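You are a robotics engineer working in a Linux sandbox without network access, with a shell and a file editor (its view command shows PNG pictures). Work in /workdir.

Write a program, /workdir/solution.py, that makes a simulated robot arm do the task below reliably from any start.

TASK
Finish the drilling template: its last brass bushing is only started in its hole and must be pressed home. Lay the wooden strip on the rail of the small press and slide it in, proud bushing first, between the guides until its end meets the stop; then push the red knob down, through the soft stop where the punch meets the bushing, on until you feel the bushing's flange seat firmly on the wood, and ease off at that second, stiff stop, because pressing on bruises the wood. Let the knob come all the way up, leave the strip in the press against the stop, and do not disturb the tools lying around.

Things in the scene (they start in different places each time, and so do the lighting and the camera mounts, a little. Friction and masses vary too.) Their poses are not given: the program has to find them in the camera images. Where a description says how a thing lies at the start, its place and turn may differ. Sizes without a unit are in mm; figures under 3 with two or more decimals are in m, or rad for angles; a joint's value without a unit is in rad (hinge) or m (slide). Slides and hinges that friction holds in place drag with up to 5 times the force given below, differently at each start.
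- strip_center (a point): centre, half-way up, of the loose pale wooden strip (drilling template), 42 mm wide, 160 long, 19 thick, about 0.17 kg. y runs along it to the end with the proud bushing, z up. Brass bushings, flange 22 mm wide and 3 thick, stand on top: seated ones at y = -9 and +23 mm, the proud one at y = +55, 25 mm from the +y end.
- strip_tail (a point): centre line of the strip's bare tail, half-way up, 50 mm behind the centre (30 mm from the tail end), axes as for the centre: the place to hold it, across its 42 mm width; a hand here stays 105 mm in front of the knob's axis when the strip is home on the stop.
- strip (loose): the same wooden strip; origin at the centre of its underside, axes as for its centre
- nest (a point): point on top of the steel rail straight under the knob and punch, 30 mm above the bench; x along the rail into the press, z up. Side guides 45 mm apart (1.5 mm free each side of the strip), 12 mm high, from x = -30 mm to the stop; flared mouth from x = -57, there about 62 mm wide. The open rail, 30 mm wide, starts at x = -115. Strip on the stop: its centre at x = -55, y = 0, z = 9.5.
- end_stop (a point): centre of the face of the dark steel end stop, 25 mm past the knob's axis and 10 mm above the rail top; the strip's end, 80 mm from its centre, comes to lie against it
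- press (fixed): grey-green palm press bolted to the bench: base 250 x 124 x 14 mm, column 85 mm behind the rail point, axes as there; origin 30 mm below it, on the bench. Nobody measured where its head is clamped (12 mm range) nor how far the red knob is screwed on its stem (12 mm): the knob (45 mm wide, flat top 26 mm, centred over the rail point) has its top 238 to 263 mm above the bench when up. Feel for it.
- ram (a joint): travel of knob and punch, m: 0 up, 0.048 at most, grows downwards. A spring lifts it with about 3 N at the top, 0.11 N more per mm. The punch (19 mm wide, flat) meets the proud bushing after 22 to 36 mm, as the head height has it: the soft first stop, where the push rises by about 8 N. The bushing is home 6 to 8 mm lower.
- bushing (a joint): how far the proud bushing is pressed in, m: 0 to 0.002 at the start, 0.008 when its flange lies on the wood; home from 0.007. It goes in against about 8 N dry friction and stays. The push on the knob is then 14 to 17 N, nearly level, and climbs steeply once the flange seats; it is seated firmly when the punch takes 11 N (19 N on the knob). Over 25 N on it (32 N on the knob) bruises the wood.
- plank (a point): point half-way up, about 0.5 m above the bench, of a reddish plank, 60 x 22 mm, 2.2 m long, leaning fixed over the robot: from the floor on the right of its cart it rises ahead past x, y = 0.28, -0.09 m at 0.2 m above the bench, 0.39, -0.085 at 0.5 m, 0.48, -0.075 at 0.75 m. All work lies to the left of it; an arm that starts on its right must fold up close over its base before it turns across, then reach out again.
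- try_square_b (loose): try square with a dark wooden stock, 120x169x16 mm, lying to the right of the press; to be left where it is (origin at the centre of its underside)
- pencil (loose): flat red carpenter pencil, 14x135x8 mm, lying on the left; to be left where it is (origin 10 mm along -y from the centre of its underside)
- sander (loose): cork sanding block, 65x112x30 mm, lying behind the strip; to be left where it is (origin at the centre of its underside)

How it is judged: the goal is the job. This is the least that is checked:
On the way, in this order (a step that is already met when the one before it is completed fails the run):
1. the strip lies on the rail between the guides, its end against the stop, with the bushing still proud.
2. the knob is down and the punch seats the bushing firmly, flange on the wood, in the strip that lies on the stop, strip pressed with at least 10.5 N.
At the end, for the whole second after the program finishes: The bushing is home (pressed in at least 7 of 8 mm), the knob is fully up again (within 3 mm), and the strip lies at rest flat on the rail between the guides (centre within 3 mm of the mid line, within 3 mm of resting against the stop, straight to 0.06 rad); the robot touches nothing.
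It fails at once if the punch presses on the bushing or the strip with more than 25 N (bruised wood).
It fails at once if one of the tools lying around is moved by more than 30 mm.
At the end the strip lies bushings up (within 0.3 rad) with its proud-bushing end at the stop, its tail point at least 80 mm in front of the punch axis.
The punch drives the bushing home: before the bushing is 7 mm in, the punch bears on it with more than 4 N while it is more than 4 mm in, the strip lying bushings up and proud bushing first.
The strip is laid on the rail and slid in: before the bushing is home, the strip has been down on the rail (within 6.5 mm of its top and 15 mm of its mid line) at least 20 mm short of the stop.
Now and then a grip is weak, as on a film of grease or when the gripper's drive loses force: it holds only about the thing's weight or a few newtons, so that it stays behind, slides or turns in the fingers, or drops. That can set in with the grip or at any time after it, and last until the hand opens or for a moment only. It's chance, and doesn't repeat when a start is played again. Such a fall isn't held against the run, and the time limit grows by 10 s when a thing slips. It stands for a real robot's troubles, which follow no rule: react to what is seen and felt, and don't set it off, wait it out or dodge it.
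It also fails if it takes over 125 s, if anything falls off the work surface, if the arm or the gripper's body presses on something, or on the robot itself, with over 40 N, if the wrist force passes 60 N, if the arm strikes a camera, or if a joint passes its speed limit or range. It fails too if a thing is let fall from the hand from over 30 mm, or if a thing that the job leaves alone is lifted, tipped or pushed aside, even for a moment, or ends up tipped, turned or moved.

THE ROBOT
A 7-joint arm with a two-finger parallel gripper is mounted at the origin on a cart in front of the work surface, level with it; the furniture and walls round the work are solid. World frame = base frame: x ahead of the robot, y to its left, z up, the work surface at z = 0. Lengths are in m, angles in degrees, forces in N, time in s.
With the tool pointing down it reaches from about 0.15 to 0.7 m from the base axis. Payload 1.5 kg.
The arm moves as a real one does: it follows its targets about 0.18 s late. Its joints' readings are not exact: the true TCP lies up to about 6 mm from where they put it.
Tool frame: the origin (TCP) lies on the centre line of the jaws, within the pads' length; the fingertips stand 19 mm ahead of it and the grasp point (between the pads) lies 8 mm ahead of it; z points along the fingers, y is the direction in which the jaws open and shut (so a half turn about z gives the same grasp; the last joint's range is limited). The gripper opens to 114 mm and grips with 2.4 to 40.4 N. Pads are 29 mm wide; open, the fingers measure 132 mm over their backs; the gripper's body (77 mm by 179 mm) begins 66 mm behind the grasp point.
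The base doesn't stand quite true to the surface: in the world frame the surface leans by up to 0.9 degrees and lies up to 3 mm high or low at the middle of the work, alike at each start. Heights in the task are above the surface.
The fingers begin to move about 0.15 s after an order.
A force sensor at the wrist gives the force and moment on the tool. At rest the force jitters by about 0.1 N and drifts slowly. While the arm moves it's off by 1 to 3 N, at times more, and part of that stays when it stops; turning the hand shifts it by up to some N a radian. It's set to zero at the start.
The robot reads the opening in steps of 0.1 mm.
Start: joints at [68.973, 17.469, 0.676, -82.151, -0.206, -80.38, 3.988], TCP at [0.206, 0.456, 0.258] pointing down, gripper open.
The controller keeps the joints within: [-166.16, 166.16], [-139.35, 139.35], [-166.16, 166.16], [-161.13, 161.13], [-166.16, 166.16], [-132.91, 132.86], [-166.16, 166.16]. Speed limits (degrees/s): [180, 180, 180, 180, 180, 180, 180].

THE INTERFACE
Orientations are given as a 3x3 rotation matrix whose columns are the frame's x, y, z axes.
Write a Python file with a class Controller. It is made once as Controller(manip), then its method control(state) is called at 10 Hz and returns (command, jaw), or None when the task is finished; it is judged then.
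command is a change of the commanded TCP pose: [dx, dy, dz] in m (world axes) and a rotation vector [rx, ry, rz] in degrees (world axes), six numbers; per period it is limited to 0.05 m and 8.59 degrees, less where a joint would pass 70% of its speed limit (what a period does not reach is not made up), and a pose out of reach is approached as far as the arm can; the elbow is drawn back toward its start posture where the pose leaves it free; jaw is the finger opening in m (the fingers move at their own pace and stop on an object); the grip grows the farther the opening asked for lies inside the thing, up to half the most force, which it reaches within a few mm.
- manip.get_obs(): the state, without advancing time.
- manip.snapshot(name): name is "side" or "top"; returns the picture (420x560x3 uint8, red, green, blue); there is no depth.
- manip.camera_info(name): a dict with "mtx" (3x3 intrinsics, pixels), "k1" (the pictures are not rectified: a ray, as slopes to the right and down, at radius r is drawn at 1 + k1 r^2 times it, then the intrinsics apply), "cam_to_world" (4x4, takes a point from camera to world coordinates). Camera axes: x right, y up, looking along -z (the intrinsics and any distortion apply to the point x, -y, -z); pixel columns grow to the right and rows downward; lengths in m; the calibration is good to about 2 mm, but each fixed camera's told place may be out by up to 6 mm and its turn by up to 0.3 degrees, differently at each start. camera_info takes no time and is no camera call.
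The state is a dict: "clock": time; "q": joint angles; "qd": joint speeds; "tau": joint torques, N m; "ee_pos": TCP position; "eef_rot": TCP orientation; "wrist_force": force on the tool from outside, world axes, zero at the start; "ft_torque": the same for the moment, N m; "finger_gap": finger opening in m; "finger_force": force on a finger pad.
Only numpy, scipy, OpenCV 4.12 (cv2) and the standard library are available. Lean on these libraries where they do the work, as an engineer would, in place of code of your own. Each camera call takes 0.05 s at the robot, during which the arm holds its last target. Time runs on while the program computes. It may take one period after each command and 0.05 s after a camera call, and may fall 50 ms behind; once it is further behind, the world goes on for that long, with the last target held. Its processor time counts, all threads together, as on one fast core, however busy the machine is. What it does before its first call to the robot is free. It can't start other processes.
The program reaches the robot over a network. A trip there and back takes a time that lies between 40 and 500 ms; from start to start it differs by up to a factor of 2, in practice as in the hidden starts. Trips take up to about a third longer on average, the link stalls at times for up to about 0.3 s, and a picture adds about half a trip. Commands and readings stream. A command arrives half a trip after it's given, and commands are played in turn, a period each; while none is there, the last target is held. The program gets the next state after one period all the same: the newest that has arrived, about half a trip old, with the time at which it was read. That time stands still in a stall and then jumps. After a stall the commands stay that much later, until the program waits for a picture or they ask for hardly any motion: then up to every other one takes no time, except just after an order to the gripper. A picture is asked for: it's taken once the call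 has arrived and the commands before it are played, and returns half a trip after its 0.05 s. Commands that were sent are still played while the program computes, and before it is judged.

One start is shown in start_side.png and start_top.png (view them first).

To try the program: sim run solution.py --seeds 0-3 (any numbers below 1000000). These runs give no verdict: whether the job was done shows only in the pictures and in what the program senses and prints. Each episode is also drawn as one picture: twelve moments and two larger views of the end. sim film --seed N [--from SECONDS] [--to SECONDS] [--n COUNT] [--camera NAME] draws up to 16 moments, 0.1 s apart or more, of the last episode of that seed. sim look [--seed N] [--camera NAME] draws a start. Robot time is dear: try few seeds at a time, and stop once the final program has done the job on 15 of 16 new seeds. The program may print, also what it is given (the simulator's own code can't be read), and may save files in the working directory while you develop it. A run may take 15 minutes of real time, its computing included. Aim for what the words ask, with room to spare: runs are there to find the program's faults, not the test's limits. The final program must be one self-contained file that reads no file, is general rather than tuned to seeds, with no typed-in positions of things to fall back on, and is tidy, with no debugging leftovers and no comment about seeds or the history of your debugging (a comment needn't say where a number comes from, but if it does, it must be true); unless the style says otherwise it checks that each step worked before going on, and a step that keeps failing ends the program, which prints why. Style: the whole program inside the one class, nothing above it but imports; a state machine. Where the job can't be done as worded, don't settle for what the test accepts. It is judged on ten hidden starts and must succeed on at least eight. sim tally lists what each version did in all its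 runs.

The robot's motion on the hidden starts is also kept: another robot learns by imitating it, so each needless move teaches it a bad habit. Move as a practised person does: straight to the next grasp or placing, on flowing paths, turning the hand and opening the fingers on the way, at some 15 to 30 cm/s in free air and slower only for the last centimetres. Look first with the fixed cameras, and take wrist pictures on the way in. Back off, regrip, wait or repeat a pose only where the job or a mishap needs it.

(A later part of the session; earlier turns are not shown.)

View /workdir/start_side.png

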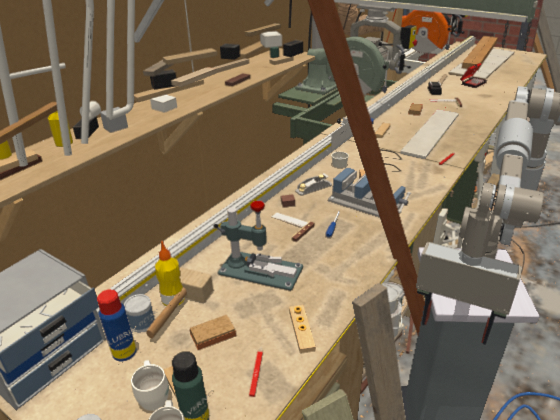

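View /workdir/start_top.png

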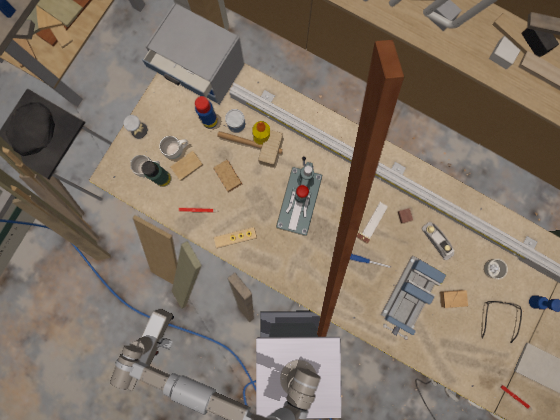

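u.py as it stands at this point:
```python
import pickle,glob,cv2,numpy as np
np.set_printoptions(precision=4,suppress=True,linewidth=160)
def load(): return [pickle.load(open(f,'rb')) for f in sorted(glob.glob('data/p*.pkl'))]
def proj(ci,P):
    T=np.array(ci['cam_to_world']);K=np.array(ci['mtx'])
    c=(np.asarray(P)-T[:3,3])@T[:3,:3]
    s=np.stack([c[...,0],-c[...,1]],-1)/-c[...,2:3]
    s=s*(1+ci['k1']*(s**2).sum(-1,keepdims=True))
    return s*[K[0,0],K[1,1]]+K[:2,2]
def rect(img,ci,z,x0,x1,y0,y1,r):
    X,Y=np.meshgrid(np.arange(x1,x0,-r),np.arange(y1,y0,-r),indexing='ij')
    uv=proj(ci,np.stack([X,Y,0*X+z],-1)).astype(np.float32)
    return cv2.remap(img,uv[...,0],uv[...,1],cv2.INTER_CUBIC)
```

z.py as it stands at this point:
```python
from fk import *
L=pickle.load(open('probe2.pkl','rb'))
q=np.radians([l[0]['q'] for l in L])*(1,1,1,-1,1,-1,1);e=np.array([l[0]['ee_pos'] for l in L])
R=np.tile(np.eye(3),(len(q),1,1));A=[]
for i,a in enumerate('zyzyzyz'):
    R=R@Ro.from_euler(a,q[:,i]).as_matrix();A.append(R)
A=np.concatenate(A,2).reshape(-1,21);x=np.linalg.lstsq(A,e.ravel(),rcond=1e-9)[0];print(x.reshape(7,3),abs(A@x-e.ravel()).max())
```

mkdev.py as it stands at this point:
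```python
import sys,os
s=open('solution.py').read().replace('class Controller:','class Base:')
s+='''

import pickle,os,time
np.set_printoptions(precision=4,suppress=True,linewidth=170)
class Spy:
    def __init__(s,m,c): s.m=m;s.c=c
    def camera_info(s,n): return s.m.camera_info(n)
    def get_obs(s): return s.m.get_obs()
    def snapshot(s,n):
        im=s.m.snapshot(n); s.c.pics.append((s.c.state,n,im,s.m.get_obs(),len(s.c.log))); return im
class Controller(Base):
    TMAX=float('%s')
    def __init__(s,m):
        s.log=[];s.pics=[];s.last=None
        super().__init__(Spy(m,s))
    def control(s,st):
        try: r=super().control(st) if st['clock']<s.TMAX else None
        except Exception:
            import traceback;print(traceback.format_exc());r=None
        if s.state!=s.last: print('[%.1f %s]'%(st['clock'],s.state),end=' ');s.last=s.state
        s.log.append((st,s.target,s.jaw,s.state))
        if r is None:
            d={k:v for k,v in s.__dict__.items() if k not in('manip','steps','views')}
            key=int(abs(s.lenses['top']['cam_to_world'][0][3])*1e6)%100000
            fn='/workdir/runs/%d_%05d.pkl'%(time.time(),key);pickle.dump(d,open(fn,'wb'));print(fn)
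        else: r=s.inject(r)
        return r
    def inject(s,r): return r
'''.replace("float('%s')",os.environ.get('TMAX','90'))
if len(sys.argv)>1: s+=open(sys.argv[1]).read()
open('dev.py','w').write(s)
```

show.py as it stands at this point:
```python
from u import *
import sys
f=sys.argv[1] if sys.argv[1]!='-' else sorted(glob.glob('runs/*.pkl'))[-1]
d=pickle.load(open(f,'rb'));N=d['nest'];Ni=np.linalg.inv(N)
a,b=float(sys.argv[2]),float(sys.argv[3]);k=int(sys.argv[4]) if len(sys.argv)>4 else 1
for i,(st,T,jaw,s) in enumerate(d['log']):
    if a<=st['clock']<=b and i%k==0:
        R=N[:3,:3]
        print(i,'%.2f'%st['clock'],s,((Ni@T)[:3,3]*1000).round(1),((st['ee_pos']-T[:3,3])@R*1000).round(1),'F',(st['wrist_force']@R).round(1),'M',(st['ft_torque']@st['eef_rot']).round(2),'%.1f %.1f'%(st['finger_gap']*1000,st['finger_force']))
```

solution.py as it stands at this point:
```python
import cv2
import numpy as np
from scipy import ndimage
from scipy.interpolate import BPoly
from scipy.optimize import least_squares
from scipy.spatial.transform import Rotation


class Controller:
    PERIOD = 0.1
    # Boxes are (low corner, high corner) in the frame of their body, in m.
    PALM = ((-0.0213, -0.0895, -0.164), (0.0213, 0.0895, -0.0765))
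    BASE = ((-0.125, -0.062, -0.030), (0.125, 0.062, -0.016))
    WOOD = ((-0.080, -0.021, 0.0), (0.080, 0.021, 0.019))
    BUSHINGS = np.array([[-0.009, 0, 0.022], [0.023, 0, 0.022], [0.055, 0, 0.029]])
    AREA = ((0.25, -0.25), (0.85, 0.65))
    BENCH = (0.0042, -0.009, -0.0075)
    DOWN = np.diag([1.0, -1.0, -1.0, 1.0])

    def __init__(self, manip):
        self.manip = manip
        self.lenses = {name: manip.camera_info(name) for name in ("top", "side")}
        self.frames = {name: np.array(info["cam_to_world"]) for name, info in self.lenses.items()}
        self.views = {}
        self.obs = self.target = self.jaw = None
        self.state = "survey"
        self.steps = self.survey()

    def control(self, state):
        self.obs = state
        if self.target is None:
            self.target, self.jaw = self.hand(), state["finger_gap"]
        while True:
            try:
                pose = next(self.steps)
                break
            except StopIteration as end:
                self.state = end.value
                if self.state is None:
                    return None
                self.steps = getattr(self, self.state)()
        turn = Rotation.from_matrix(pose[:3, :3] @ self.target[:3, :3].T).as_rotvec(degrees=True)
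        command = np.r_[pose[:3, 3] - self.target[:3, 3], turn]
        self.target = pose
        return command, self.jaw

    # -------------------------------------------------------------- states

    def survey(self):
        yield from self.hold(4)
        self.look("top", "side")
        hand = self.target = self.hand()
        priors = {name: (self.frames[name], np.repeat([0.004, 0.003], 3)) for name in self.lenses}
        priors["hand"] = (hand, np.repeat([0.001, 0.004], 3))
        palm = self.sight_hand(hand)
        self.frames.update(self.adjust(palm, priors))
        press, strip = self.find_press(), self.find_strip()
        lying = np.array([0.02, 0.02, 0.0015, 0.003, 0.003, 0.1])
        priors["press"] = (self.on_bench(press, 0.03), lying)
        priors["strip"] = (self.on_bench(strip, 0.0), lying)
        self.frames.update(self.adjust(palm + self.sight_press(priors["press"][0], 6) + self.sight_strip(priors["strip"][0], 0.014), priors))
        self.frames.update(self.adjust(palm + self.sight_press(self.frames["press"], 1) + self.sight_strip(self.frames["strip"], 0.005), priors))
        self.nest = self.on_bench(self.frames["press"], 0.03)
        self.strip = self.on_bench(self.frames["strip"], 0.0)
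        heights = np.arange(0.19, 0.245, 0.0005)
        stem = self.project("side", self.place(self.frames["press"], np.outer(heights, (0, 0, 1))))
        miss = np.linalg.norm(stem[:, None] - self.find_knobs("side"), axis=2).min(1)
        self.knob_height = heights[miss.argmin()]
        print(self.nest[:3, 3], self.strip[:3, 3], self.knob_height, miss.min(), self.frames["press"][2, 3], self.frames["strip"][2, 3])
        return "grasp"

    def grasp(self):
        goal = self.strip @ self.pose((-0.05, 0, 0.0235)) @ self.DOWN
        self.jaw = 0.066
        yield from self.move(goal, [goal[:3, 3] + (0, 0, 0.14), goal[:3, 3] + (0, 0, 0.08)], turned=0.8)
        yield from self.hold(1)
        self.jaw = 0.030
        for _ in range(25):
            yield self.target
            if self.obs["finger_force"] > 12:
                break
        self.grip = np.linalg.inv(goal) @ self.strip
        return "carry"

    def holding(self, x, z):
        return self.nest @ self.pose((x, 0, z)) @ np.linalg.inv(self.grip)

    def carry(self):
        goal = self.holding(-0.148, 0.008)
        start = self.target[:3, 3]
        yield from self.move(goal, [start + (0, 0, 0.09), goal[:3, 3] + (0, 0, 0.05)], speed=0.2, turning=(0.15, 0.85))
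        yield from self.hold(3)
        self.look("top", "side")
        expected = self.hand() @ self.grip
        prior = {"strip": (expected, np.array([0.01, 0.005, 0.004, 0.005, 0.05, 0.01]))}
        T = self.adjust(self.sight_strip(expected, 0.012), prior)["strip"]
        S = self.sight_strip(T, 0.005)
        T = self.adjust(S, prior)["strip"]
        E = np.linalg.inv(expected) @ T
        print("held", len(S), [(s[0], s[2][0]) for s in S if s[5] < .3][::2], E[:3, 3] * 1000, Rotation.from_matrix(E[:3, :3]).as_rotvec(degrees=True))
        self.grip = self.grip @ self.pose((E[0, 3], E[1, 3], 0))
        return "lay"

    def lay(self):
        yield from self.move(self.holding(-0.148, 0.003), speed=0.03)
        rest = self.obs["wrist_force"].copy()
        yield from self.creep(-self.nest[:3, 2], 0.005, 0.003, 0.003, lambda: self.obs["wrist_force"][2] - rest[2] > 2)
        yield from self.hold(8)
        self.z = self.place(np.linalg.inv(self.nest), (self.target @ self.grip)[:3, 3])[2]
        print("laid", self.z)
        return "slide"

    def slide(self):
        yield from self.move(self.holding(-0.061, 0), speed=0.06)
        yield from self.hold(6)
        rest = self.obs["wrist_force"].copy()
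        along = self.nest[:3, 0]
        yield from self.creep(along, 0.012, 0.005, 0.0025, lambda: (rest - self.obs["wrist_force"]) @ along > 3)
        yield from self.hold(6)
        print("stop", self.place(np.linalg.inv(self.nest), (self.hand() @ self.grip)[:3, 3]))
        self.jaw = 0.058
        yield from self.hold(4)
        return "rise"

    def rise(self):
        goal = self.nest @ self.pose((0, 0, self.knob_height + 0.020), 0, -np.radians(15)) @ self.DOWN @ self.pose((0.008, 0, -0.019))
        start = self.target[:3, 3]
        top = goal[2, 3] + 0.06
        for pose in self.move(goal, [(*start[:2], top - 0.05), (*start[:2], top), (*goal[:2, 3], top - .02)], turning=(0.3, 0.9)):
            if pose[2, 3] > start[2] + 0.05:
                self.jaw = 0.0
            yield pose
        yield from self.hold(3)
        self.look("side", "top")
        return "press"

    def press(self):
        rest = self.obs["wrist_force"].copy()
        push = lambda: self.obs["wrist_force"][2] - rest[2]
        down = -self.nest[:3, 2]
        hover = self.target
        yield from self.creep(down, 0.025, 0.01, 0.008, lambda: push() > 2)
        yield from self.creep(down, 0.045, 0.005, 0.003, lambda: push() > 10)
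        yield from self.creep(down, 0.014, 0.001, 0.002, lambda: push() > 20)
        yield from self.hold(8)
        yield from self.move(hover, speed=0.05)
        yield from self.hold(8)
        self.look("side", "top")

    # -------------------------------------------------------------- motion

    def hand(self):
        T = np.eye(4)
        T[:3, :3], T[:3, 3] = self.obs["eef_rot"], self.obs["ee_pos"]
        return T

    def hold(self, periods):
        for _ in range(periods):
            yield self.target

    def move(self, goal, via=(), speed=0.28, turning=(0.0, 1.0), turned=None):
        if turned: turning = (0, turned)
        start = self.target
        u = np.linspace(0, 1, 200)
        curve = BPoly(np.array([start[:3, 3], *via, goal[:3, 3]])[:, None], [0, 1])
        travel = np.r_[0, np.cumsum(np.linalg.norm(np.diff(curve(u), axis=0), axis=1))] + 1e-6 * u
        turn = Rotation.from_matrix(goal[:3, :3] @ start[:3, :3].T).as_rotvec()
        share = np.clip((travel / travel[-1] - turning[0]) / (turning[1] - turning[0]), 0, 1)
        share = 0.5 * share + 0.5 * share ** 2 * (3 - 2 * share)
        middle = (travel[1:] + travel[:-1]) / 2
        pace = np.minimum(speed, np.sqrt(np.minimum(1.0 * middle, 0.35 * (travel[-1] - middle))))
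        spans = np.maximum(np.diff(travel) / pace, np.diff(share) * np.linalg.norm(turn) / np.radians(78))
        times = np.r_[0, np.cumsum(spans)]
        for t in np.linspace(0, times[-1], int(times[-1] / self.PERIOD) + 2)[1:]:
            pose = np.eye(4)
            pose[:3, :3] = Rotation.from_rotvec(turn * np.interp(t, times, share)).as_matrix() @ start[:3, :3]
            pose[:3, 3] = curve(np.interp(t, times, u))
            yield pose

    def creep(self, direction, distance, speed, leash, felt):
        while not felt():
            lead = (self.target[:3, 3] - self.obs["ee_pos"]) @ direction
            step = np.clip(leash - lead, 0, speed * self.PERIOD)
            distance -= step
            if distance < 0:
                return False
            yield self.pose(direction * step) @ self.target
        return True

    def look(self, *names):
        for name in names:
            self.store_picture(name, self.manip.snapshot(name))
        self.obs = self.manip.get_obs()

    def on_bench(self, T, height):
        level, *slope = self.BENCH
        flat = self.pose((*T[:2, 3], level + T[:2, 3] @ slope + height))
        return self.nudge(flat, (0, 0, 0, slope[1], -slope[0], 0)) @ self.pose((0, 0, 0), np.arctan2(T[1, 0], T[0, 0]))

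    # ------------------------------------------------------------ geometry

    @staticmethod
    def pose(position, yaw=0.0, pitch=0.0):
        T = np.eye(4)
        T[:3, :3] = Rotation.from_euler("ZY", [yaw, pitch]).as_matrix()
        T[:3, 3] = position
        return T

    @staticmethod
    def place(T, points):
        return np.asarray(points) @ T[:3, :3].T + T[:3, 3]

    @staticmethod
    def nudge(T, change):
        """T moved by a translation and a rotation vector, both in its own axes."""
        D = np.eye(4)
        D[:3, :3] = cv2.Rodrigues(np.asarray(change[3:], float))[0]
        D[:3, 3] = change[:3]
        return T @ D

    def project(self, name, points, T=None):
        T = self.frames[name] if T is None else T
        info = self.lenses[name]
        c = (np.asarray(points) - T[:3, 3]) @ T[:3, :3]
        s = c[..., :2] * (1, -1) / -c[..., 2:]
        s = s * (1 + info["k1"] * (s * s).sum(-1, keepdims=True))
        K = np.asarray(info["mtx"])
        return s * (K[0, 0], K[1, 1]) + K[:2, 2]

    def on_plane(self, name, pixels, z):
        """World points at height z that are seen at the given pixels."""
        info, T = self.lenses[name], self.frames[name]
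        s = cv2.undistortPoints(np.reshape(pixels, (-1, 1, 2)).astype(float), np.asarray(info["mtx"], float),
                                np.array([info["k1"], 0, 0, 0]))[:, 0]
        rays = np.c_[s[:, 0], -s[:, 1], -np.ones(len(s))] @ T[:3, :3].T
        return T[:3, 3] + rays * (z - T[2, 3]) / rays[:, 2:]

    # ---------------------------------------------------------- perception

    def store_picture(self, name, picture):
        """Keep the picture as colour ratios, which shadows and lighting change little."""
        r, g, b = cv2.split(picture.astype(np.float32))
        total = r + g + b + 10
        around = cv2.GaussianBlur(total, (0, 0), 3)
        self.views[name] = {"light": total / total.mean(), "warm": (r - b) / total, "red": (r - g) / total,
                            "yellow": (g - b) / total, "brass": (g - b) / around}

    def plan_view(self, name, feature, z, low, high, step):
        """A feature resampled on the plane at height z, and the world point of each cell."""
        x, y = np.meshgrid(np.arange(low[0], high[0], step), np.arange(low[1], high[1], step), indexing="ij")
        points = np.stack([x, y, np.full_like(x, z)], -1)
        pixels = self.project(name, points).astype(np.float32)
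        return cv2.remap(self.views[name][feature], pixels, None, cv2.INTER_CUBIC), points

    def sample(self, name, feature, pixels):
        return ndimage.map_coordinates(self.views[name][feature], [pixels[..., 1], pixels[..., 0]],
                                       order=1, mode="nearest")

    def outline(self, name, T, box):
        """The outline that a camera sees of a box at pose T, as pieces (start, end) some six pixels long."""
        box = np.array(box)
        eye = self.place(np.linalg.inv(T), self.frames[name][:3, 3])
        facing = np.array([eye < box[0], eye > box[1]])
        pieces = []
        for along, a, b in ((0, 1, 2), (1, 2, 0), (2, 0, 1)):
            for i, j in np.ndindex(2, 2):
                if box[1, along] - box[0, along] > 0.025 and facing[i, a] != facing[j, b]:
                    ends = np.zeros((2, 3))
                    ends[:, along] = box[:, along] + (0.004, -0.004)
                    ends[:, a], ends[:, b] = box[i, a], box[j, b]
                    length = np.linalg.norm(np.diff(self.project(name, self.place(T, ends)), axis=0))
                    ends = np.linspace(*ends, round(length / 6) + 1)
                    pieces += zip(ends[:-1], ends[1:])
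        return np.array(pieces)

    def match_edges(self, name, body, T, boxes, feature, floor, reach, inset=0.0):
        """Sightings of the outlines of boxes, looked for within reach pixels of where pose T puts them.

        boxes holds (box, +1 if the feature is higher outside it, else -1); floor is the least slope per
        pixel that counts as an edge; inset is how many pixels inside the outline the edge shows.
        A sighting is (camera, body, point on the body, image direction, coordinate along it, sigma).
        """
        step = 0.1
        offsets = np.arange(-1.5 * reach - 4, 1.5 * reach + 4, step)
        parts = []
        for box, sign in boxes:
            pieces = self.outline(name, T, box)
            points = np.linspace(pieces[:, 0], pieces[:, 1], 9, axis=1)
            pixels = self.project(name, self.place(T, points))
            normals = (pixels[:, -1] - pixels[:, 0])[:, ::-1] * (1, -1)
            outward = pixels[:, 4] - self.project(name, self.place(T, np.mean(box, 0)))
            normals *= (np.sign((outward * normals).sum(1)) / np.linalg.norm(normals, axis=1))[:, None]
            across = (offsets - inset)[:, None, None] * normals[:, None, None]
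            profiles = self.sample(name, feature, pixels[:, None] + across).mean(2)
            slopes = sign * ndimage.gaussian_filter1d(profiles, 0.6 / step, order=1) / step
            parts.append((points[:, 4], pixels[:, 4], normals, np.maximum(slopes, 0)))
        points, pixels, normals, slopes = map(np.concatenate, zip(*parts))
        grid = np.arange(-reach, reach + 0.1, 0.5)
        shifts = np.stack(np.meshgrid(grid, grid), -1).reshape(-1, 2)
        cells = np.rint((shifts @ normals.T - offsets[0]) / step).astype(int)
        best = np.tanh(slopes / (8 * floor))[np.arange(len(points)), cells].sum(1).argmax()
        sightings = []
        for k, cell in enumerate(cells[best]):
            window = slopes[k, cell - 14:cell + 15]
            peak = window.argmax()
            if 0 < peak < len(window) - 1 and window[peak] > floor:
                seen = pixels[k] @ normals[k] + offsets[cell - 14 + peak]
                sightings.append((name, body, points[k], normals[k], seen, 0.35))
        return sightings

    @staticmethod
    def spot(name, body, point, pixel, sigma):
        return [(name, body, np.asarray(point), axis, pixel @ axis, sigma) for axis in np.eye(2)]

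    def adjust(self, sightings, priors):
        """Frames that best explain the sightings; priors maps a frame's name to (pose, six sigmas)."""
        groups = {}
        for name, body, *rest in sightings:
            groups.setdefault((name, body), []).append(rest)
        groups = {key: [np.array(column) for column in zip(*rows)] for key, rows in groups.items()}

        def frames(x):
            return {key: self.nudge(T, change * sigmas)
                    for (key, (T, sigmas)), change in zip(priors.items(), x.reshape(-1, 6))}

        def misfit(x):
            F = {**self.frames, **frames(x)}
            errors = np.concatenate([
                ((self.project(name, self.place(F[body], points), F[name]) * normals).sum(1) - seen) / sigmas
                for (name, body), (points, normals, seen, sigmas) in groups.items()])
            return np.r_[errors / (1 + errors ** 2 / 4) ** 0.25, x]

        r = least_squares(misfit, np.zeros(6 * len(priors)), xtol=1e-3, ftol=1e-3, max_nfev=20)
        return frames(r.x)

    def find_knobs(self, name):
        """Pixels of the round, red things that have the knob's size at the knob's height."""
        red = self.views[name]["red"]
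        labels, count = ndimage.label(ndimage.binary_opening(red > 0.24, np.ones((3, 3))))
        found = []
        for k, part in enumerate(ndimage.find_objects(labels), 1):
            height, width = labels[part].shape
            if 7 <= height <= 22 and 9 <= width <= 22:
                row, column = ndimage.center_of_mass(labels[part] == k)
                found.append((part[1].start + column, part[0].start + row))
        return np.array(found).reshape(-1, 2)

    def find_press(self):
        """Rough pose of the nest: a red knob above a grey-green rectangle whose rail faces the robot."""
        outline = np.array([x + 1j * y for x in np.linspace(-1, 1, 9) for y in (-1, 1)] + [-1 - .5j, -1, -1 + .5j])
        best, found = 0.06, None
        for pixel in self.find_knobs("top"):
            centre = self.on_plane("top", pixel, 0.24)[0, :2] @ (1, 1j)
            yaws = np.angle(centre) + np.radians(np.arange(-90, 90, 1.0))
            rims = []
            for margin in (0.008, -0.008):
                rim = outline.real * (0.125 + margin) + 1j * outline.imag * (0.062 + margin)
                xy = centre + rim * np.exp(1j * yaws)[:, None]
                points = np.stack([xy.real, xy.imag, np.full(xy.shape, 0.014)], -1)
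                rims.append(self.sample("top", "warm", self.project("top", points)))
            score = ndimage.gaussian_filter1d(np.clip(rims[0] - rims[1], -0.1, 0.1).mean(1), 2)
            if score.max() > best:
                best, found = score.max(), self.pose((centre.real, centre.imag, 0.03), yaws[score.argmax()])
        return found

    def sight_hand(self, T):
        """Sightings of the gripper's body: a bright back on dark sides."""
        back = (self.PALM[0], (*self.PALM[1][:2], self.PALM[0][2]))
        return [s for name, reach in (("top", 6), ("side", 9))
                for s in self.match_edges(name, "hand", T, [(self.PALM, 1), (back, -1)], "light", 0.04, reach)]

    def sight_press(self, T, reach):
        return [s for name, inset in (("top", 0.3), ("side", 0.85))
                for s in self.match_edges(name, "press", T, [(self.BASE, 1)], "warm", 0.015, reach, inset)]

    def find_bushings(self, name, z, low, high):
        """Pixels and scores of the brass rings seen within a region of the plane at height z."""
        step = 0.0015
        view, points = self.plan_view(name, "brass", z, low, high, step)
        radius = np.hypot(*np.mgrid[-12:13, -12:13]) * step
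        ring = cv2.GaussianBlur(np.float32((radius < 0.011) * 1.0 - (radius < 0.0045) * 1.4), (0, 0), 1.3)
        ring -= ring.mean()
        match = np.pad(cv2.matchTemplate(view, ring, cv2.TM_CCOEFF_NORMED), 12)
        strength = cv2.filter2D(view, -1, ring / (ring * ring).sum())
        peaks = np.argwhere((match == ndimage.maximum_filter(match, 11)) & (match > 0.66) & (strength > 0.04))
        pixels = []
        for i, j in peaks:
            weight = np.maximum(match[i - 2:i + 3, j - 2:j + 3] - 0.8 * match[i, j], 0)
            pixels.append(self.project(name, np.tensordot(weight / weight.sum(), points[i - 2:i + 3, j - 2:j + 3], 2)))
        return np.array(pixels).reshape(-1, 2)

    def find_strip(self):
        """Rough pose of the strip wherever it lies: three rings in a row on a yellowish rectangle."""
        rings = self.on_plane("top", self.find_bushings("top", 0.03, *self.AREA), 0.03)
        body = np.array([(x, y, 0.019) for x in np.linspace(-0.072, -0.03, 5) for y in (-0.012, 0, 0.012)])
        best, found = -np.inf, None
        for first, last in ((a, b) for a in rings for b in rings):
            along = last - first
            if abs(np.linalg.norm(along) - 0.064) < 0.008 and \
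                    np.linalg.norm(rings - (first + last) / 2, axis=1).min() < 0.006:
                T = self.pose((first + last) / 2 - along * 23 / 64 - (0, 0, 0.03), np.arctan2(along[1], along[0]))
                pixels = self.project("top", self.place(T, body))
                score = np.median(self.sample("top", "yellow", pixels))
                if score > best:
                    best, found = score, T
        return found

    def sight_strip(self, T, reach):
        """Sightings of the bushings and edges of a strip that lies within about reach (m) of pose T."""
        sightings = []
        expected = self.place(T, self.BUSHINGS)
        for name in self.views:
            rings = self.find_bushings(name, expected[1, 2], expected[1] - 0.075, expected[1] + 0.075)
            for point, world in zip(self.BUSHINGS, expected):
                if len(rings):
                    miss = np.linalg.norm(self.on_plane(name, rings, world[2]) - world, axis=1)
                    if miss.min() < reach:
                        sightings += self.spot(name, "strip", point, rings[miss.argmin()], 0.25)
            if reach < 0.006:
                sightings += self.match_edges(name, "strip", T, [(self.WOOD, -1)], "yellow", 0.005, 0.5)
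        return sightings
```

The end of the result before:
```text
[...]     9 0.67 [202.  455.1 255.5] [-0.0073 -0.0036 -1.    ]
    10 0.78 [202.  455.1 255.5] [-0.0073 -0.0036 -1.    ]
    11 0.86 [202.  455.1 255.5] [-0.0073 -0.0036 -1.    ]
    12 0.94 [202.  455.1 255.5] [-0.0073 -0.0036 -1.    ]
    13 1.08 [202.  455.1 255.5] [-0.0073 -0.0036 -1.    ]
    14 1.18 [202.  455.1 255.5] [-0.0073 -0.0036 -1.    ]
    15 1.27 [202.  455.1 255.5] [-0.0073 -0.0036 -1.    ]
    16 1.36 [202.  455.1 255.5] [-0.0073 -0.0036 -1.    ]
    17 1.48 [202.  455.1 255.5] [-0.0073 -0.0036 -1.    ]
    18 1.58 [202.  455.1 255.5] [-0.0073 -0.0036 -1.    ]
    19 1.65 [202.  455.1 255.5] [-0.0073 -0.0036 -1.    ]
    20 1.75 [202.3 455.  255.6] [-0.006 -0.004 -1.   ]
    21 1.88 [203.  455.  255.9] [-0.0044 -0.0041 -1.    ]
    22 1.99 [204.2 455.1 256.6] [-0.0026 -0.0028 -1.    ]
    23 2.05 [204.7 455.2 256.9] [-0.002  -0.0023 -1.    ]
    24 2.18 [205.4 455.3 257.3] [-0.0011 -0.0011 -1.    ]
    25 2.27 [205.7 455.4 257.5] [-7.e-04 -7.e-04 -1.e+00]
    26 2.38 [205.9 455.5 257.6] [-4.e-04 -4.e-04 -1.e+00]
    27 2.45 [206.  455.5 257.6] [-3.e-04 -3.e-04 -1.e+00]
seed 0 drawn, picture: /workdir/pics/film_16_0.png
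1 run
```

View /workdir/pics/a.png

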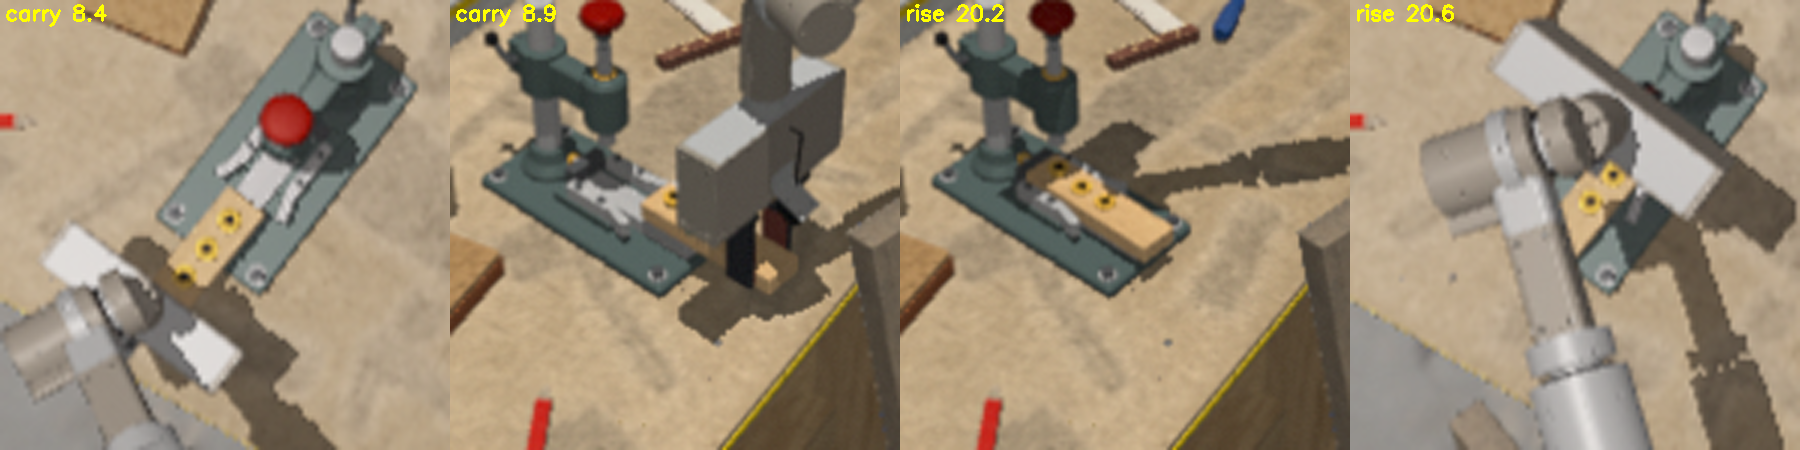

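```bash
cd /workdir; cat > z.py <<'E'
from u import *
d=pickle.load(open(sorted(glob.glob('runs/*.pkl'))[0],'rb'))
P=d['pics']
def crop(im,x,y,w,f): return cv2.resize(im[y:y+w,x:x+w,::-1],None,fx=f,fy=f,interpolation=cv2.INTER_CUBIC)
cv2.imwrite('pics/a.png',np.hstack([crop(P[3][2],280,210,112,8),crop(P[0][2],205,255,56,16)]))
E
python3 z.py
```

View /workdir/pics/a.png

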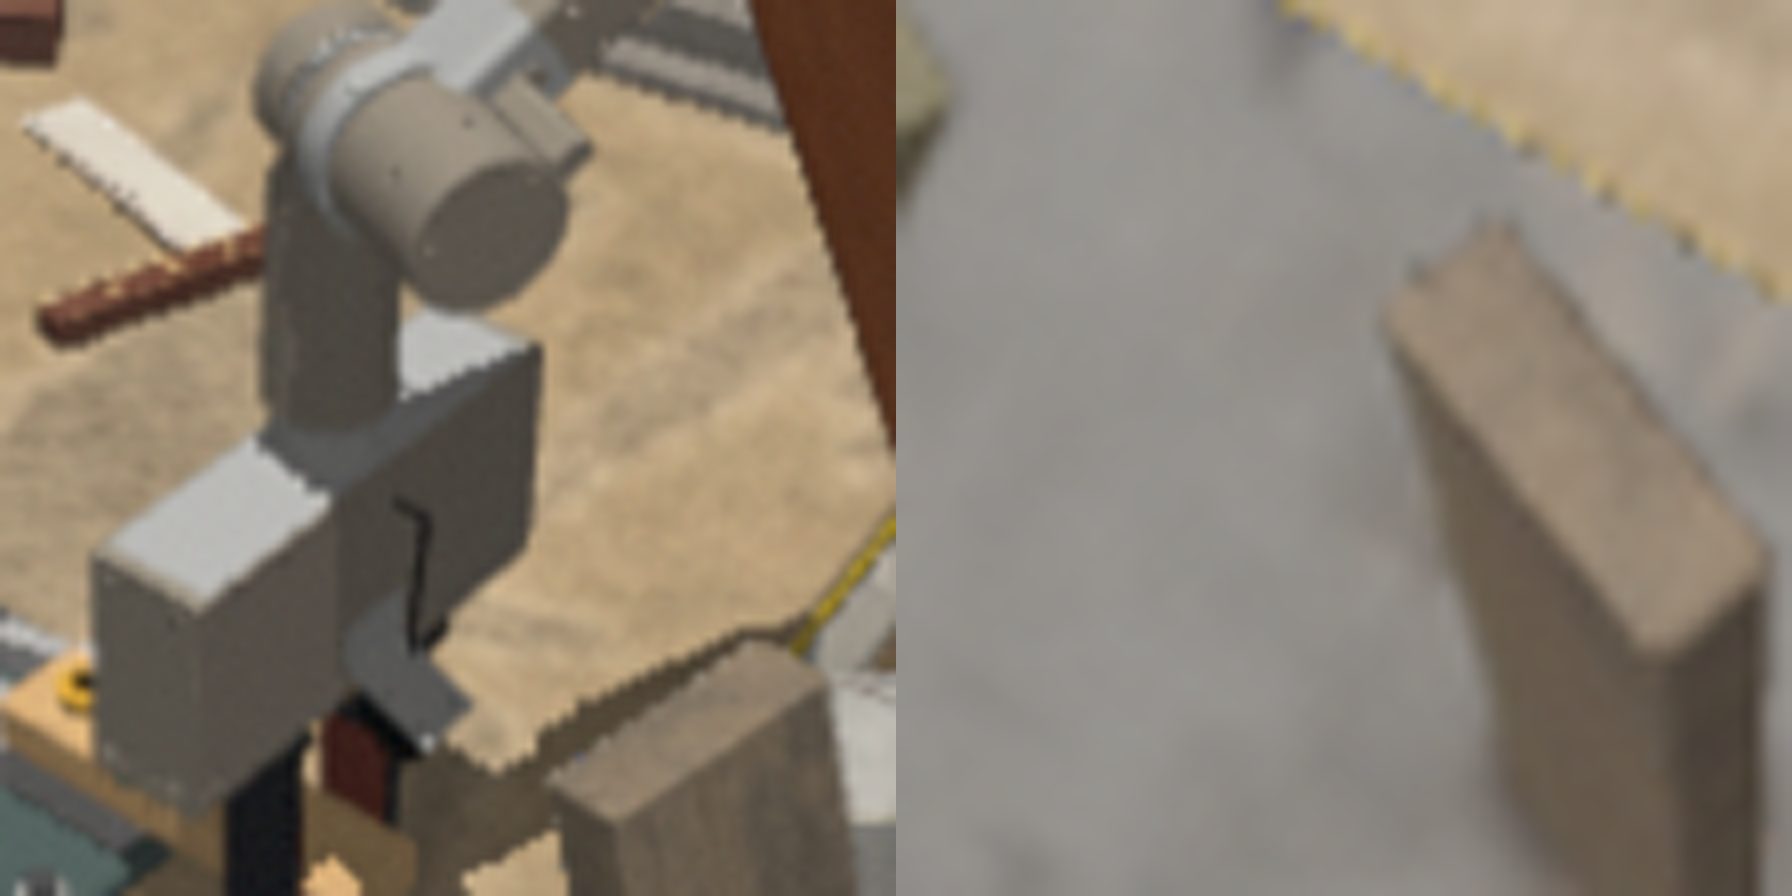

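```bash
cd /workdir; cat > z.py <<'E'
from u import *
from scipy.optimize import least_squares
d=pickle.load(open(sorted(glob.glob('runs/*.pkl'))[0],'rb'))
C={n:{**d['lenses'][n],'cam_to_world':d['frames'][n]} for n in ('top','side')}
S=lambda x,y:np.array([280+x/8-.44,210+y/8-.44]);T=lambda x,y:np.array([205+(x-896)/16-.47,255+y/16-.47])
for a,b in ((S(550,778),T(1497,218)),(S(615,822),T(1382,315)),(S(828,682),T(1655,660)),(S(758,638),T(1772,555))):
    r=least_squares(lambda P:np.r_[proj(C['side'],P)-a,proj(C['top'],P)-b],[.3,.3,.2]);print(r.x,r.fun)
st=d['pics'][3][3]
for a in (S(472,706),S(428,745)):
  for y in (-.013,.013):
    r=least_squares(lambda P:proj(C['side'],st['ee_pos']+st['eef_rot']@[P[0],y,P[1]])-a,[0,0]);print(y,r.x)
E
python3 z.py
```

```text
[0.3978 0.2314 0.1054] [-0.2072 -0.0094 -0.0176  0.2791]
[0.3773 0.2563 0.11  ] [-0.0172 -0.0007 -0.0017  0.0235]
[0.3037 0.1941 0.1206] [ 0.1969  0.003   0.0268 -0.2565]
[0.3255 0.1688 0.1174] [-0.0144 -0.0003 -0.0017  0.0185]
-0.013 [-0.0713 -0.1053]
0.013 [-0.0535 -0.0774]
-0.013 [-0.0552 -0.0793]
0.013 [-0.0369 -0.0506]
```

```bash
cd /workdir; cp solution.py v0.py; python3 - <<'E'
v=open('v0.py').read()
geo=v[v.index("    # ------------------------------------------------------------ geometry"):v.index("    def find_strip")]
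head='''import cv2
import numpy as np
from scipy import ndimage
from scipy.interpolate import BPoly
from scipy.optimize import least_squares
from scipy.spatial.transform import Rotation


class Controller:
    """Lays the drilling template in the palm press and presses its last bushing home.

    A state machine. Each state is a generator that yields one TCP target per period and returns the
    name of the next state, or None at the end:

        survey -> grasp -> carry -> slide -> release -> hover -> press -> ease_off

    A strip that has moved in the fingers is put down (set_down). One that was put down, lost or left
    short of the stop is looked for (search) and grasped again.

    Poses are 4x4 matrices, lengths in m. The strip's frame has its origin under its centre and x
    towards the proud bushing; the press's frame is the nest.
    """

    PERIOD = 0.1
    TRIES = 5  # how often a state may be entered

    # Boxes are (low corner, high corner) in the frame of their body.
    PALM = ((-0.0213, -0.0895, -0.164), (0.0213, 0.0895, -0.0765))
    BASE = ((-0.125, -0.062, -0.030), (0.125, 0.062, -0.016))
    WOOD = ((-0.080, -0.021, 0.0), (0.080, 0.021, 0.019))
    BUSHINGS = np.array([[-0.009, 0, 0.022], [0.023, 0, 0.022], [0.055, 0, 0.029]])
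    TAIL = -0.050  # where the strip is held
    GRASP_HEIGHT = 0.0245  # TCP over the strip's underside
    FINGERTIPS = 0.019  # ahead of the TCP
    RAIL_HEIGHT = 0.030
    ENTRY, HOME = -0.143, -0.055  # the strip's centre along the rail, as laid down and on the stop

    BENCH = (0.0042, -0.009, -0.0075)  # the surface in the arm's readings: z = a + b x + c y
    AREA = ((0.25, -0.25), (0.85, 0.65))  # the part of the surface that is searched
    CLEAR_VIEW = (0.36, 0.17, 0.22)  # a TCP position at which the arm hides none of the work
    DOWN = np.diag([1.0, -1.0, -1.0, 1.0])  # tool pointing down, its x along a thing's x

    JAW_OPEN, JAW_GRIP = 0.066, 0.030
    SEAT_FORCE = 15.0  # N on the punch at which to stop: 11 seats the flange, 25 bruises the wood

    def __init__(self, manip):
        self.manip = manip
        self.lenses = {name: manip.camera_info(name) for name in ("top", "side")}
        self.frames = {name: np.array(info["cam_to_world"]) for name, info in self.lenses.items()}
        self.views = {}
        self.obs = self.target = self.jaw = None
        self.nest = self.strip = self.knob_top = None
        self.grip = None  # the strip's pose in the tool frame
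        self.play = 0.0  # how far the held tail is kept above the rail
        self.hover_pose = self.unloaded = None
        self.seated = False
        self.entries = {}
        self.state, self.steps = "survey", self.survey()

    def control(self, state):
        self.obs = state
        if self.target is None:
            self.target, self.jaw = self.hand(), state["finger_gap"]
        while True:
            try:
                pose = next(self.steps)
                break
            except StopIteration as end:
                self.state = end.value
            if self.state is None:
                return None
            self.entries[self.state] = self.entries.get(self.state, 0) + 1
            if self.entries[self.state] > self.TRIES:
                print(f"Stopping: the step '{self.state}' keeps failing.")
                return None
            self.steps = getattr(self, self.state)()
        turn = Rotation.from_matrix(pose[:3, :3] @ self.target[:3, :3].T).as_rotvec(degrees=True)
        command = np.r_[pose[:3, 3] - self.target[:3, 3], turn]
        self.target = pose
        return command, self.jaw

    # -------------------------------------------------------------- states

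    def survey(self):
        """Find the press and the strip, and true up the cameras on the gripper."""
        # The arm's readings agree with its target only once it has been told to move.
        yield self.pose((0, 0, 0.0002)) @ self.target
        yield from self.hold(5)
        self.look("top", "side")
        self.target = self.hand()
        return "grasp" if self.fit_scene() else self.fault("the press or the strip is not to be seen", "survey")

    def grasp(self):
        """Take the strip across its tail."""
        goal = self.strip @ self.pose((self.TAIL, 0, self.GRASP_HEIGHT)) @ self.DOWN
        self.jaw = self.JAW_OPEN
        rest = self.force()
        via = [self.place(goal, (0, 0, -height)) for height in (0.15, 0.08)]
        if not (yield from self.follow(self.path(goal, via, turning=(0, 0.85)), lambda: self.bumped(rest))):
            return self.fault("the hand met something on its way to the strip", "search")
        yield self.target
        self.jaw = self.JAW_GRIP
        yield from self.hold(25, lambda: self.obs["finger_force"] > 14 or self.obs["finger_gap"] < 0.036)
        if self.bumped(rest) or not self.gripping():
            return self.fault("the fingers have no firm hold of the strip", "search")
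        sunk = self.place(np.linalg.inv(goal), self.obs["ee_pos"])[2]
        self.grip = self.DOWN @ self.pose((-self.TAIL, 0, sunk - self.GRASP_HEIGHT))
        return "slide" if self.on_rail(self.strip) else "carry"

    def carry(self):
        """Bring the strip over the rail, and see how it sits in the fingers."""
        goal = self.holding(self.ENTRY, self.play + 0.006, dip=0.003 + self.play)
        start = self.target[:3, 3]
        via = [(*start[:2], goal[2, 3] + 0.030), goal[:3, 3] + (0, 0, 0.030)]
        rest = self.force()
        if not (yield from self.follow(self.path(goal, via, speed=0.2, turning=(0.12, 0.9)),
                                       lambda: self.bumped(rest) or not self.gripping())):
            return self.fault("the strip slipped on the way", "set_down")
        yield from self.hold(4)
        self.look("top")
        expected = self.hand() @ self.grip
        seen = self.fit_strip(expected, (0.02, 0.01, 0.001, 0.005, 0.01, 0.03), ["top"])
        if seen is None or not self.gripping():
            return self.fault("the strip is not in the fingers as it was taken", "set_down")
        x, y, _, yaw = self.offset(expected, seen)
        print("held", np.round([x*1000, y*1000, np.degrees(yaw)], 1), end=" ")
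        if abs(x) > 0.014 or abs(y) > 0.009 or abs(yaw) > 0.05:
            return self.fault("the strip has moved in the fingers", "set_down")
        self.grip = self.grip @ self.pose((x, y, 0), yaw)
        return "slide"

    def slide(self):
        """Lay the strip's head on the rail and slide it in until the stop is felt."""
        along, rest = self.nest[:3, 0], self.force()

        def resistance():
            return (rest - self.force()) @ along

        def to_go():
            return self.HOME - self.offset(self.nest, self.hand() @ self.grip)[0]

        laid = self.holding(self.HOME - to_go(), self.play, dip=0.002 + self.play)
        near = self.holding(self.HOME - min(0.002, to_go()), self.play, dip=0.002 + self.play)
        steps = self.path(near, [laid[:3, 3]] * 4, speed=0.07, turning=(0, 0.3))
        if (yield from self.follow(steps, lambda: resistance() > 9 or not self.gripping(0.0))):
            yield from self.creep(along, 0.010, 0.008, 0.0035,
                                  lambda: resistance() > (4 if to_go() < 0.005 else 9))
        print("stop", round(to_go() * 1000, 1), round(resistance(), 1), end=" ")
        if to_go() > 0.010:
            return self.fault("the strip did not slide up to the stop", "set_down")
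        return "release"

    def release(self):
        """Let go of the strip."""
        self.jaw = self.JAW_OPEN
        yield from self.hold(3)
        return "hover"

    def hover(self):
        """Rise to the knob, shutting the fingers on the way, and check that the strip is on the stop."""
        # Leaning back keeps the wrist within reach and the forearm away from the plank.
        lean = self.nest @ self.pose((0, 0, self.knob_top + 0.008), pitch=-np.radians(15))
        goal = self.hover_pose = lean @ self.DOWN @ self.pose((0.008, 0, -self.FINGERTIPS))
        start, top = self.target[:3, 3], goal[2, 3] + 0.05
        via = [(*start[:2], top - 0.05), (*start[:2], top), (*goal[:2, 3], top - 0.01)]
        for pose in self.path(goal, via, turning=(0.3, 0.9)):
            if pose[2, 3] > self.nest[2, 3] + 0.12:
                self.jaw = 0.0
            yield pose
        yield from self.hold(2)
        self.look("side")
        seen = self.fit_strip(self.nest @ self.pose((self.HOME, 0, 0)), (0.01, 0.002, 0.0005, 0.003, 0.003, 0.02), ["side"])
        if seen is not None: print("home", np.round(np.array(self.offset(self.nest, seen)) * 1000, 1), end=" ")
        if seen is None or not self.on_stop(seen):
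            return self.fault("the strip is not seen on the stop", "search")
        return "press"

    def press(self):
        """Push the knob through the soft stop until the flange seats."""
        down = -self.nest[:3, 2]
        rest = self.unloaded = self.force()
        push = lambda: self.force()[2] - rest[2]
        yield from self.follow(self.path(self.pose(down * 0.028) @ self.target, speed=0.04), lambda: push() > 10)
        yield from self.creep(down, 0.025, 0.010, 0.004, lambda: push() > 10)
        yield from self.creep(down, 0.014, 0.002, 0.0008, lambda: push() > 21)
        yield from self.hold(8)
        self.seated = True
        return "ease_off"

    def ease_off(self):
        """Let the knob come all the way up and leave it."""
        yield from self.path(self.pose((0, 0, 0.02)) @ self.hover_pose, speed=0.08)
        yield from self.hold(8)
        return None

    def set_down(self):
        """Lower a strip that is still between the fingers onto what lies below it."""
        self.target = self.hand()
        x, y, _, _ = self.offset(self.nest, self.target)
        if self.obs["finger_gap"] > 0.036 and (x < -0.142 or abs(y) > 0.11):
            rest = self.force()
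            drop = self.target[2, 3] - self.on_bench(self.target, self.GRASP_HEIGHT + 0.004)[2, 3]
            yield from self.creep(np.array([0, 0, -1.0]), drop, 0.04, 0.012, lambda: self.force()[2] - rest[2] > 8)
            yield from self.hold(3)
        return "search"

    def search(self):
        """Let go, clear the view and find where the strip lies now."""
        if self.obs["finger_gap"] > 0.02:
            self.jaw = self.JAW_OPEN
            yield from self.hold(4)
        goal = self.pose(self.CLEAR_VIEW, self.offset(np.eye(4), self.nest)[3]) @ self.DOWN
        start = self.target[:3, 3]
        above = (*start[:2], max(start[2] + 0.03, goal[2, 3] - 0.03))
        yield from self.path(goal, [above, above], turning=(0.3, 1))
        yield from self.hold(2)
        self.look("top", "side")
        strip = self.find_strip()
        if strip is not None:
            strip = self.fit_strip(strip, (0.01, 0.01, 0.004, 0.05, 0.05, 0.1), ["top", "side"])
        if strip is None:
            return self.fault("the strip is not to be seen with its bushings up", "search")
        print("found", np.round(np.array(self.offset(self.nest, strip)) * 1000, 1), strip[:3, 2].round(2), end=" ")
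        self.settle(strip)
        return "hover" if self.on_stop(strip) else "grasp"

    @staticmethod
    def fault(what, next_state):
        print(f"Trouble: {what}.")
        return next_state

    # ------------------------------------------------------ feel and motion

    def hand(self):
        T = np.eye(4)
        T[:3, :3], T[:3, 3] = self.obs["eef_rot"], self.obs["ee_pos"]
        return T

    def force(self):
        return np.array(self.obs["wrist_force"])

    def bumped(self, rest):
        return np.linalg.norm(self.force() - rest) > 11

    def gripping(self, force=10.0):
        return abs(self.obs["finger_gap"] - 0.042) < 0.003 and self.obs["finger_force"] >= force

    def holding(self, x, height, dip):
        """The TCP pose that holds the strip's centre at x along the rail, its tail at a height above
        the rail and its head end lower than that by dip."""
        tail = self.nest @ self.pose((x + self.TAIL, 0, height), pitch=dip / (self.WOOD[1][0] - self.TAIL))
        return tail @ self.pose((-self.TAIL, 0, 0)) @ np.linalg.inv(self.grip)

    def hold(self, periods, until=lambda: False):
        for _ in range(periods):
            if until():
                return
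            yield self.target

    def path(self, goal, via=(), speed=0.28, turning=(0.0, 1.0)):
        """Poses, a period apart, along a Bezier curve to the goal; turning is the part of the way
        over which the hand turns."""
        start = self.target
        u = np.linspace(0, 1, 200)
        curve = BPoly(np.array([start[:3, 3], *via, goal[:3, 3]])[:, None], [0, 1])
        travel = np.r_[0, np.cumsum(np.linalg.norm(np.diff(curve(u), axis=0), axis=1))] + 1e-6 * u
        turn = Rotation.from_matrix(goal[:3, :3] @ start[:3, :3].T).as_rotvec()
        share = np.clip((travel / travel[-1] - turning[0]) / (turning[1] - turning[0]), 0, 1)
        share = (share + share ** 2 * (3 - 2 * share)) / 2
        middle = (travel[1:] + travel[:-1]) / 2
        pace = np.minimum(speed, np.sqrt(np.minimum(0.8 * middle, 0.35 * (travel[-1] - middle))))
        spans = np.maximum(np.diff(travel) / pace, np.diff(share) * np.linalg.norm(turn) / np.radians(78))
        times = np.r_[0, np.cumsum(spans)]
        for t in np.linspace(0, times[-1], int(times[-1] / self.PERIOD) + 2)[1:]:
            pose = np.eye(4)
            pose[:3, :3] = Rotation.from_rotvec(turn * np.interp(t, times, share)).as_matrix() @ start[:3, :3]
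            pose[:3, 3] = curve(np.interp(t, times, u))
            yield pose

    def follow(self, poses, trouble):
        """Play the poses. On trouble, return to where the hand last reported itself and answer False."""
        for pose in poses:
            if trouble():
                yield from self.path(self.hand())
                yield from self.hold(6)
                return False
            yield pose
        return True

    def creep(self, direction, distance, speed, leash, felt):
        """Advance until something is felt (True) or the distance is used up (False).

        The target stays within the leash of the last reported position, so however late the readings
        are, the hand overruns a contact by no more than that.
        """
        waited = 0
        while not felt():
            lead = (self.target[:3, 3] - self.obs["ee_pos"]) @ direction
            step = np.clip(min(leash - lead, distance), 0, speed * self.PERIOD)
            distance -= step
            waited = waited + 1 if step < 1e-5 else 0
            if waited > 30 or distance < 1e-5 and (waited > 8 or lead < 0.0005):
                return False
            yield self.pose(direction * step) @ self.target
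        return True

'''
extra_geo='''    @staticmethod
    def offset(frame, T):
        """x, y, z and yaw of pose T in a frame."""
        D = np.linalg.inv(frame) @ T
        return (*D[:3, 3], np.arctan2(D[1, 0], D[0, 0]))

    def on_bench(self, T, height):
        """Pose T laid parallel to the surface, at a height above it."""
        level, *slope = self.BENCH
        flat = self.pose((*T[:2, 3], level + T[:2, 3] @ slope + height))
        return self.nudge(flat, (0, 0, 0, slope[1], -slope[0], 0)) @ self.pose((0, 0, 0), np.arctan2(T[1, 0], T[0, 0]))

    def on_rail(self, strip):
        x, y, z, yaw = self.offset(self.nest, strip)
        return -0.115 < x and abs(y) < 0.005 and abs(z) < 0.004 and abs(yaw) < 0.09

    def on_stop(self, strip):
        return self.on_rail(strip) and abs(self.offset(self.nest, strip)[0] - self.HOME) < 0.003

    def settle(self, strip):
        """Note where the strip lies; the bench or the rail gives its height better than the cameras do."""
        flat = self.on_bench(strip, self.RAIL_HEIGHT if self.on_rail(strip) else 0.0)
        lies_flat = abs(flat[2, 3] - strip[2, 3]) < 0.004 and flat[:3, 2] @ strip[:3, 2] > np.cos(0.06)
        self.strip, self.play = (flat, 0.0015) if lies_flat else (strip, 0.004)

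'''
geo=geo.replace("    def project(self",extra_geo+"    def project(self")
geo=geo.replace("    def store_picture(",'''    def look(self, *names):
        for name in names:
            self.store_picture(name, self.manip.snapshot(name))
        self.obs = self.manip.get_obs()

    def store_picture(''')
tail='''    def find_strip(self):
        """Rough pose of the strip wherever it lies, flat or tilted, from its brass rings and its tail."""
        rings = {name: self.find_bushings(name, 0.035, *self.AREA) for name in self.views}
        guesses = []
        if self.nest is not None:
            guesses = [self.nest @ self.pose((x, 0, 0)) for x in np.arange(self.HOME, -0.115, -0.002)]
        for pair in permutations(rings["top"], 2):
            for i, j in ((0, 1), (1, 2), (0, 2)):
                first, second = self.on_plane("top", pair, 0.035)
                spacing = self.BUSHINGS[j, 0] - self.BUSHINGS[i, 0]
                if abs(np.linalg.norm(second - first) - spacing) > 0.006:
                    continue
                yaw = np.arctan2(*(second - first)[1::-1])
                anchors = [self.on_plane("top", pair[0], z)[0] for z in np.arange(0.018, 0.065, 0.003)]
                for pitch in np.radians(np.arange(-24, 25, 4)):
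                    T = self.pose((0, 0, 0), yaw, pitch)
                    for anchor in anchors:
                        T[:3, 3] = anchor - T[:3, :3] @ self.BUSHINGS[i]
                        guesses.append(T.copy())
        if not guesses:
            return None
        guesses = np.array(guesses)

        def pixels(name, points):
            return self.project(name, np.einsum("nij,kj->nki", guesses[:, :3], np.c_[points, np.ones(len(points))]))

        tail = np.array([(x, y, 0.019) for x in (-0.072, -0.058) for y in (-0.01, 0, 0.01)])
        ends = guesses[:, 2, 3, None] + guesses[:, 2, 0, None] * (-0.08, 0.08)
        score = -10 * np.abs(ends).min(1) - 5 * np.abs(ends).max(1)
        for name, seen in rings.items():
            if len(seen):
                miss = np.linalg.norm(pixels(name, self.BUSHINGS)[:, :, None] - seen, axis=3).min(2)
                score += np.exp(-miss ** 2 / 8).sum(1)
            wood, beyond = (self.sample(name, "yellow", pixels(name, tail - (shift, 0, 0))) for shift in (0, 0.04))
            score += 0.5 * np.tanh((wood - beyond).mean(1) / 0.02)
        return guesses[score.argmax()] if score.max() > 2.5 else None

    def sight_rings(self, name, T, reach):
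        """Sightings of the bushings of a strip that lies within reach (m) of pose T."""
        expected = self.place(T, self.BUSHINGS)
        rings = self.find_bushings(name, expected[1, 2], expected[1] - 0.075, expected[1] + 0.075)
        sightings = []
        for point, world in zip(self.BUSHINGS, expected) if len(rings) else ():
            miss = np.linalg.norm(self.on_plane(name, rings, world[2]) - world, axis=1)
            if miss.min() < reach:
                sightings += [(name, "strip", point, axis, rings[miss.argmin()] @ axis, 0.25) for axis in np.eye(2)]
        return sightings

    def sight_strip(self, name, T):
        """Sightings of the bushings and the outline of a strip whose pose is nearly known."""
        return self.sight_rings(name, T, 0.005) + self.match_edges(name, "strip", T, [(self.WOOD, -1)], "yellow", 0.005, 0.5)

    def fit_strip(self, guess, sigmas, names):
        """The strip's pose near a guess, or None unless at least two bushings are seen there."""
        prior = {"strip": (guess, np.array(sigmas))}
        rings = [s for name in names for s in self.sight_rings(name, guess, 0.015)]
        if len(rings) < 4:
            return None
        T = self.adjust(rings, prior)["strip"]
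        sightings = [s for name in names for s in self.sight_strip(name, T)]
        return self.adjust(sightings, prior)["strip"] if sightings else None

    def fit_scene(self):
        """Fit the cameras, the press and the strip together to the pictures; False if one is not found."""
        priors = {name: (np.array(info["cam_to_world"]), np.repeat([0.004, 0.003], 3))
                  for name, info in self.lenses.items()}
        priors["hand"] = (self.hand(), np.repeat([0.001, 0.004], 3))
        palm = self.sight_hand(self.hand())
        self.frames.update(self.adjust(palm, priors))
        lying = np.array([0.02, 0.02, 0.0015, 0.003, 0.003, 0.1])
        press = self.find_press()
        if press is None:
            return False
        priors["press"] = (self.on_bench(press, self.RAIL_HEIGHT), lying)
        self.frames.update(self.adjust(palm + self.sight_press(priors["press"][0], 6), priors))
        strip = self.find_strip()
        if strip is None:
            return False
        strip = self.fit_strip(self.on_bench(strip, 0.0), lying, self.views)
        if strip is None:
            return False
        priors["strip"] = (self.on_bench(strip, 0.0), lying)
        sightings = self.sight_press(self.frames["press"], 1) + self.sight_strip("top", strip) + self.sight_strip("side", strip)
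        self.frames.update(self.adjust(palm + sightings, priors))
        heights = np.arange(0.190, 0.235, 0.0005)
        axis = self.project("side", self.place(self.frames["press"], np.outer(heights, (0, 0, 1))))
        miss = np.linalg.norm(axis[:, None] - self.find_knobs("side"), axis=2).min(1, initial=np.inf)
        if miss.min() > 4:
            return False
        self.knob_top = heights[miss.argmin()] + 0.010
        self.nest = self.on_bench(self.frames["press"], self.RAIL_HEIGHT)
        self.settle(self.on_bench(self.frames["strip"], 0.0))
        return True
'''
a=geo.index("    @staticmethod\n    def spot");b=geo.index("    def adjust")
geo=geo[:a]+geo[b:]
open('solution.py','w').write("from itertools import permutations\n\n"+head+geo+tail)
E
cat > off.py <<'E'
from u import *
import solution,time
class M:
    def __init__(s,d):s.d=d
    def camera_info(s,n):return s.d[n+'_i']
    def snapshot(s,n):return s.d[n]
    def get_obs(s):return s.d['st']
for d in load():
    c=solution.Controller(M(d));t=time.time();c.look('top','side');print(c.fit_scene(),np.array(c.offset(np.eye(4),c.nest)),np.array(c.offset(np.eye(4),c.strip)),c.knob_top,np.array(c.offset(c.nest,c.strip)),round(time.time()-t,2))
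E
python3 off.py; TMAX=45 python3 mkdev.py; sim run dev.py --seeds 0; python3 show.py - 4 45
```

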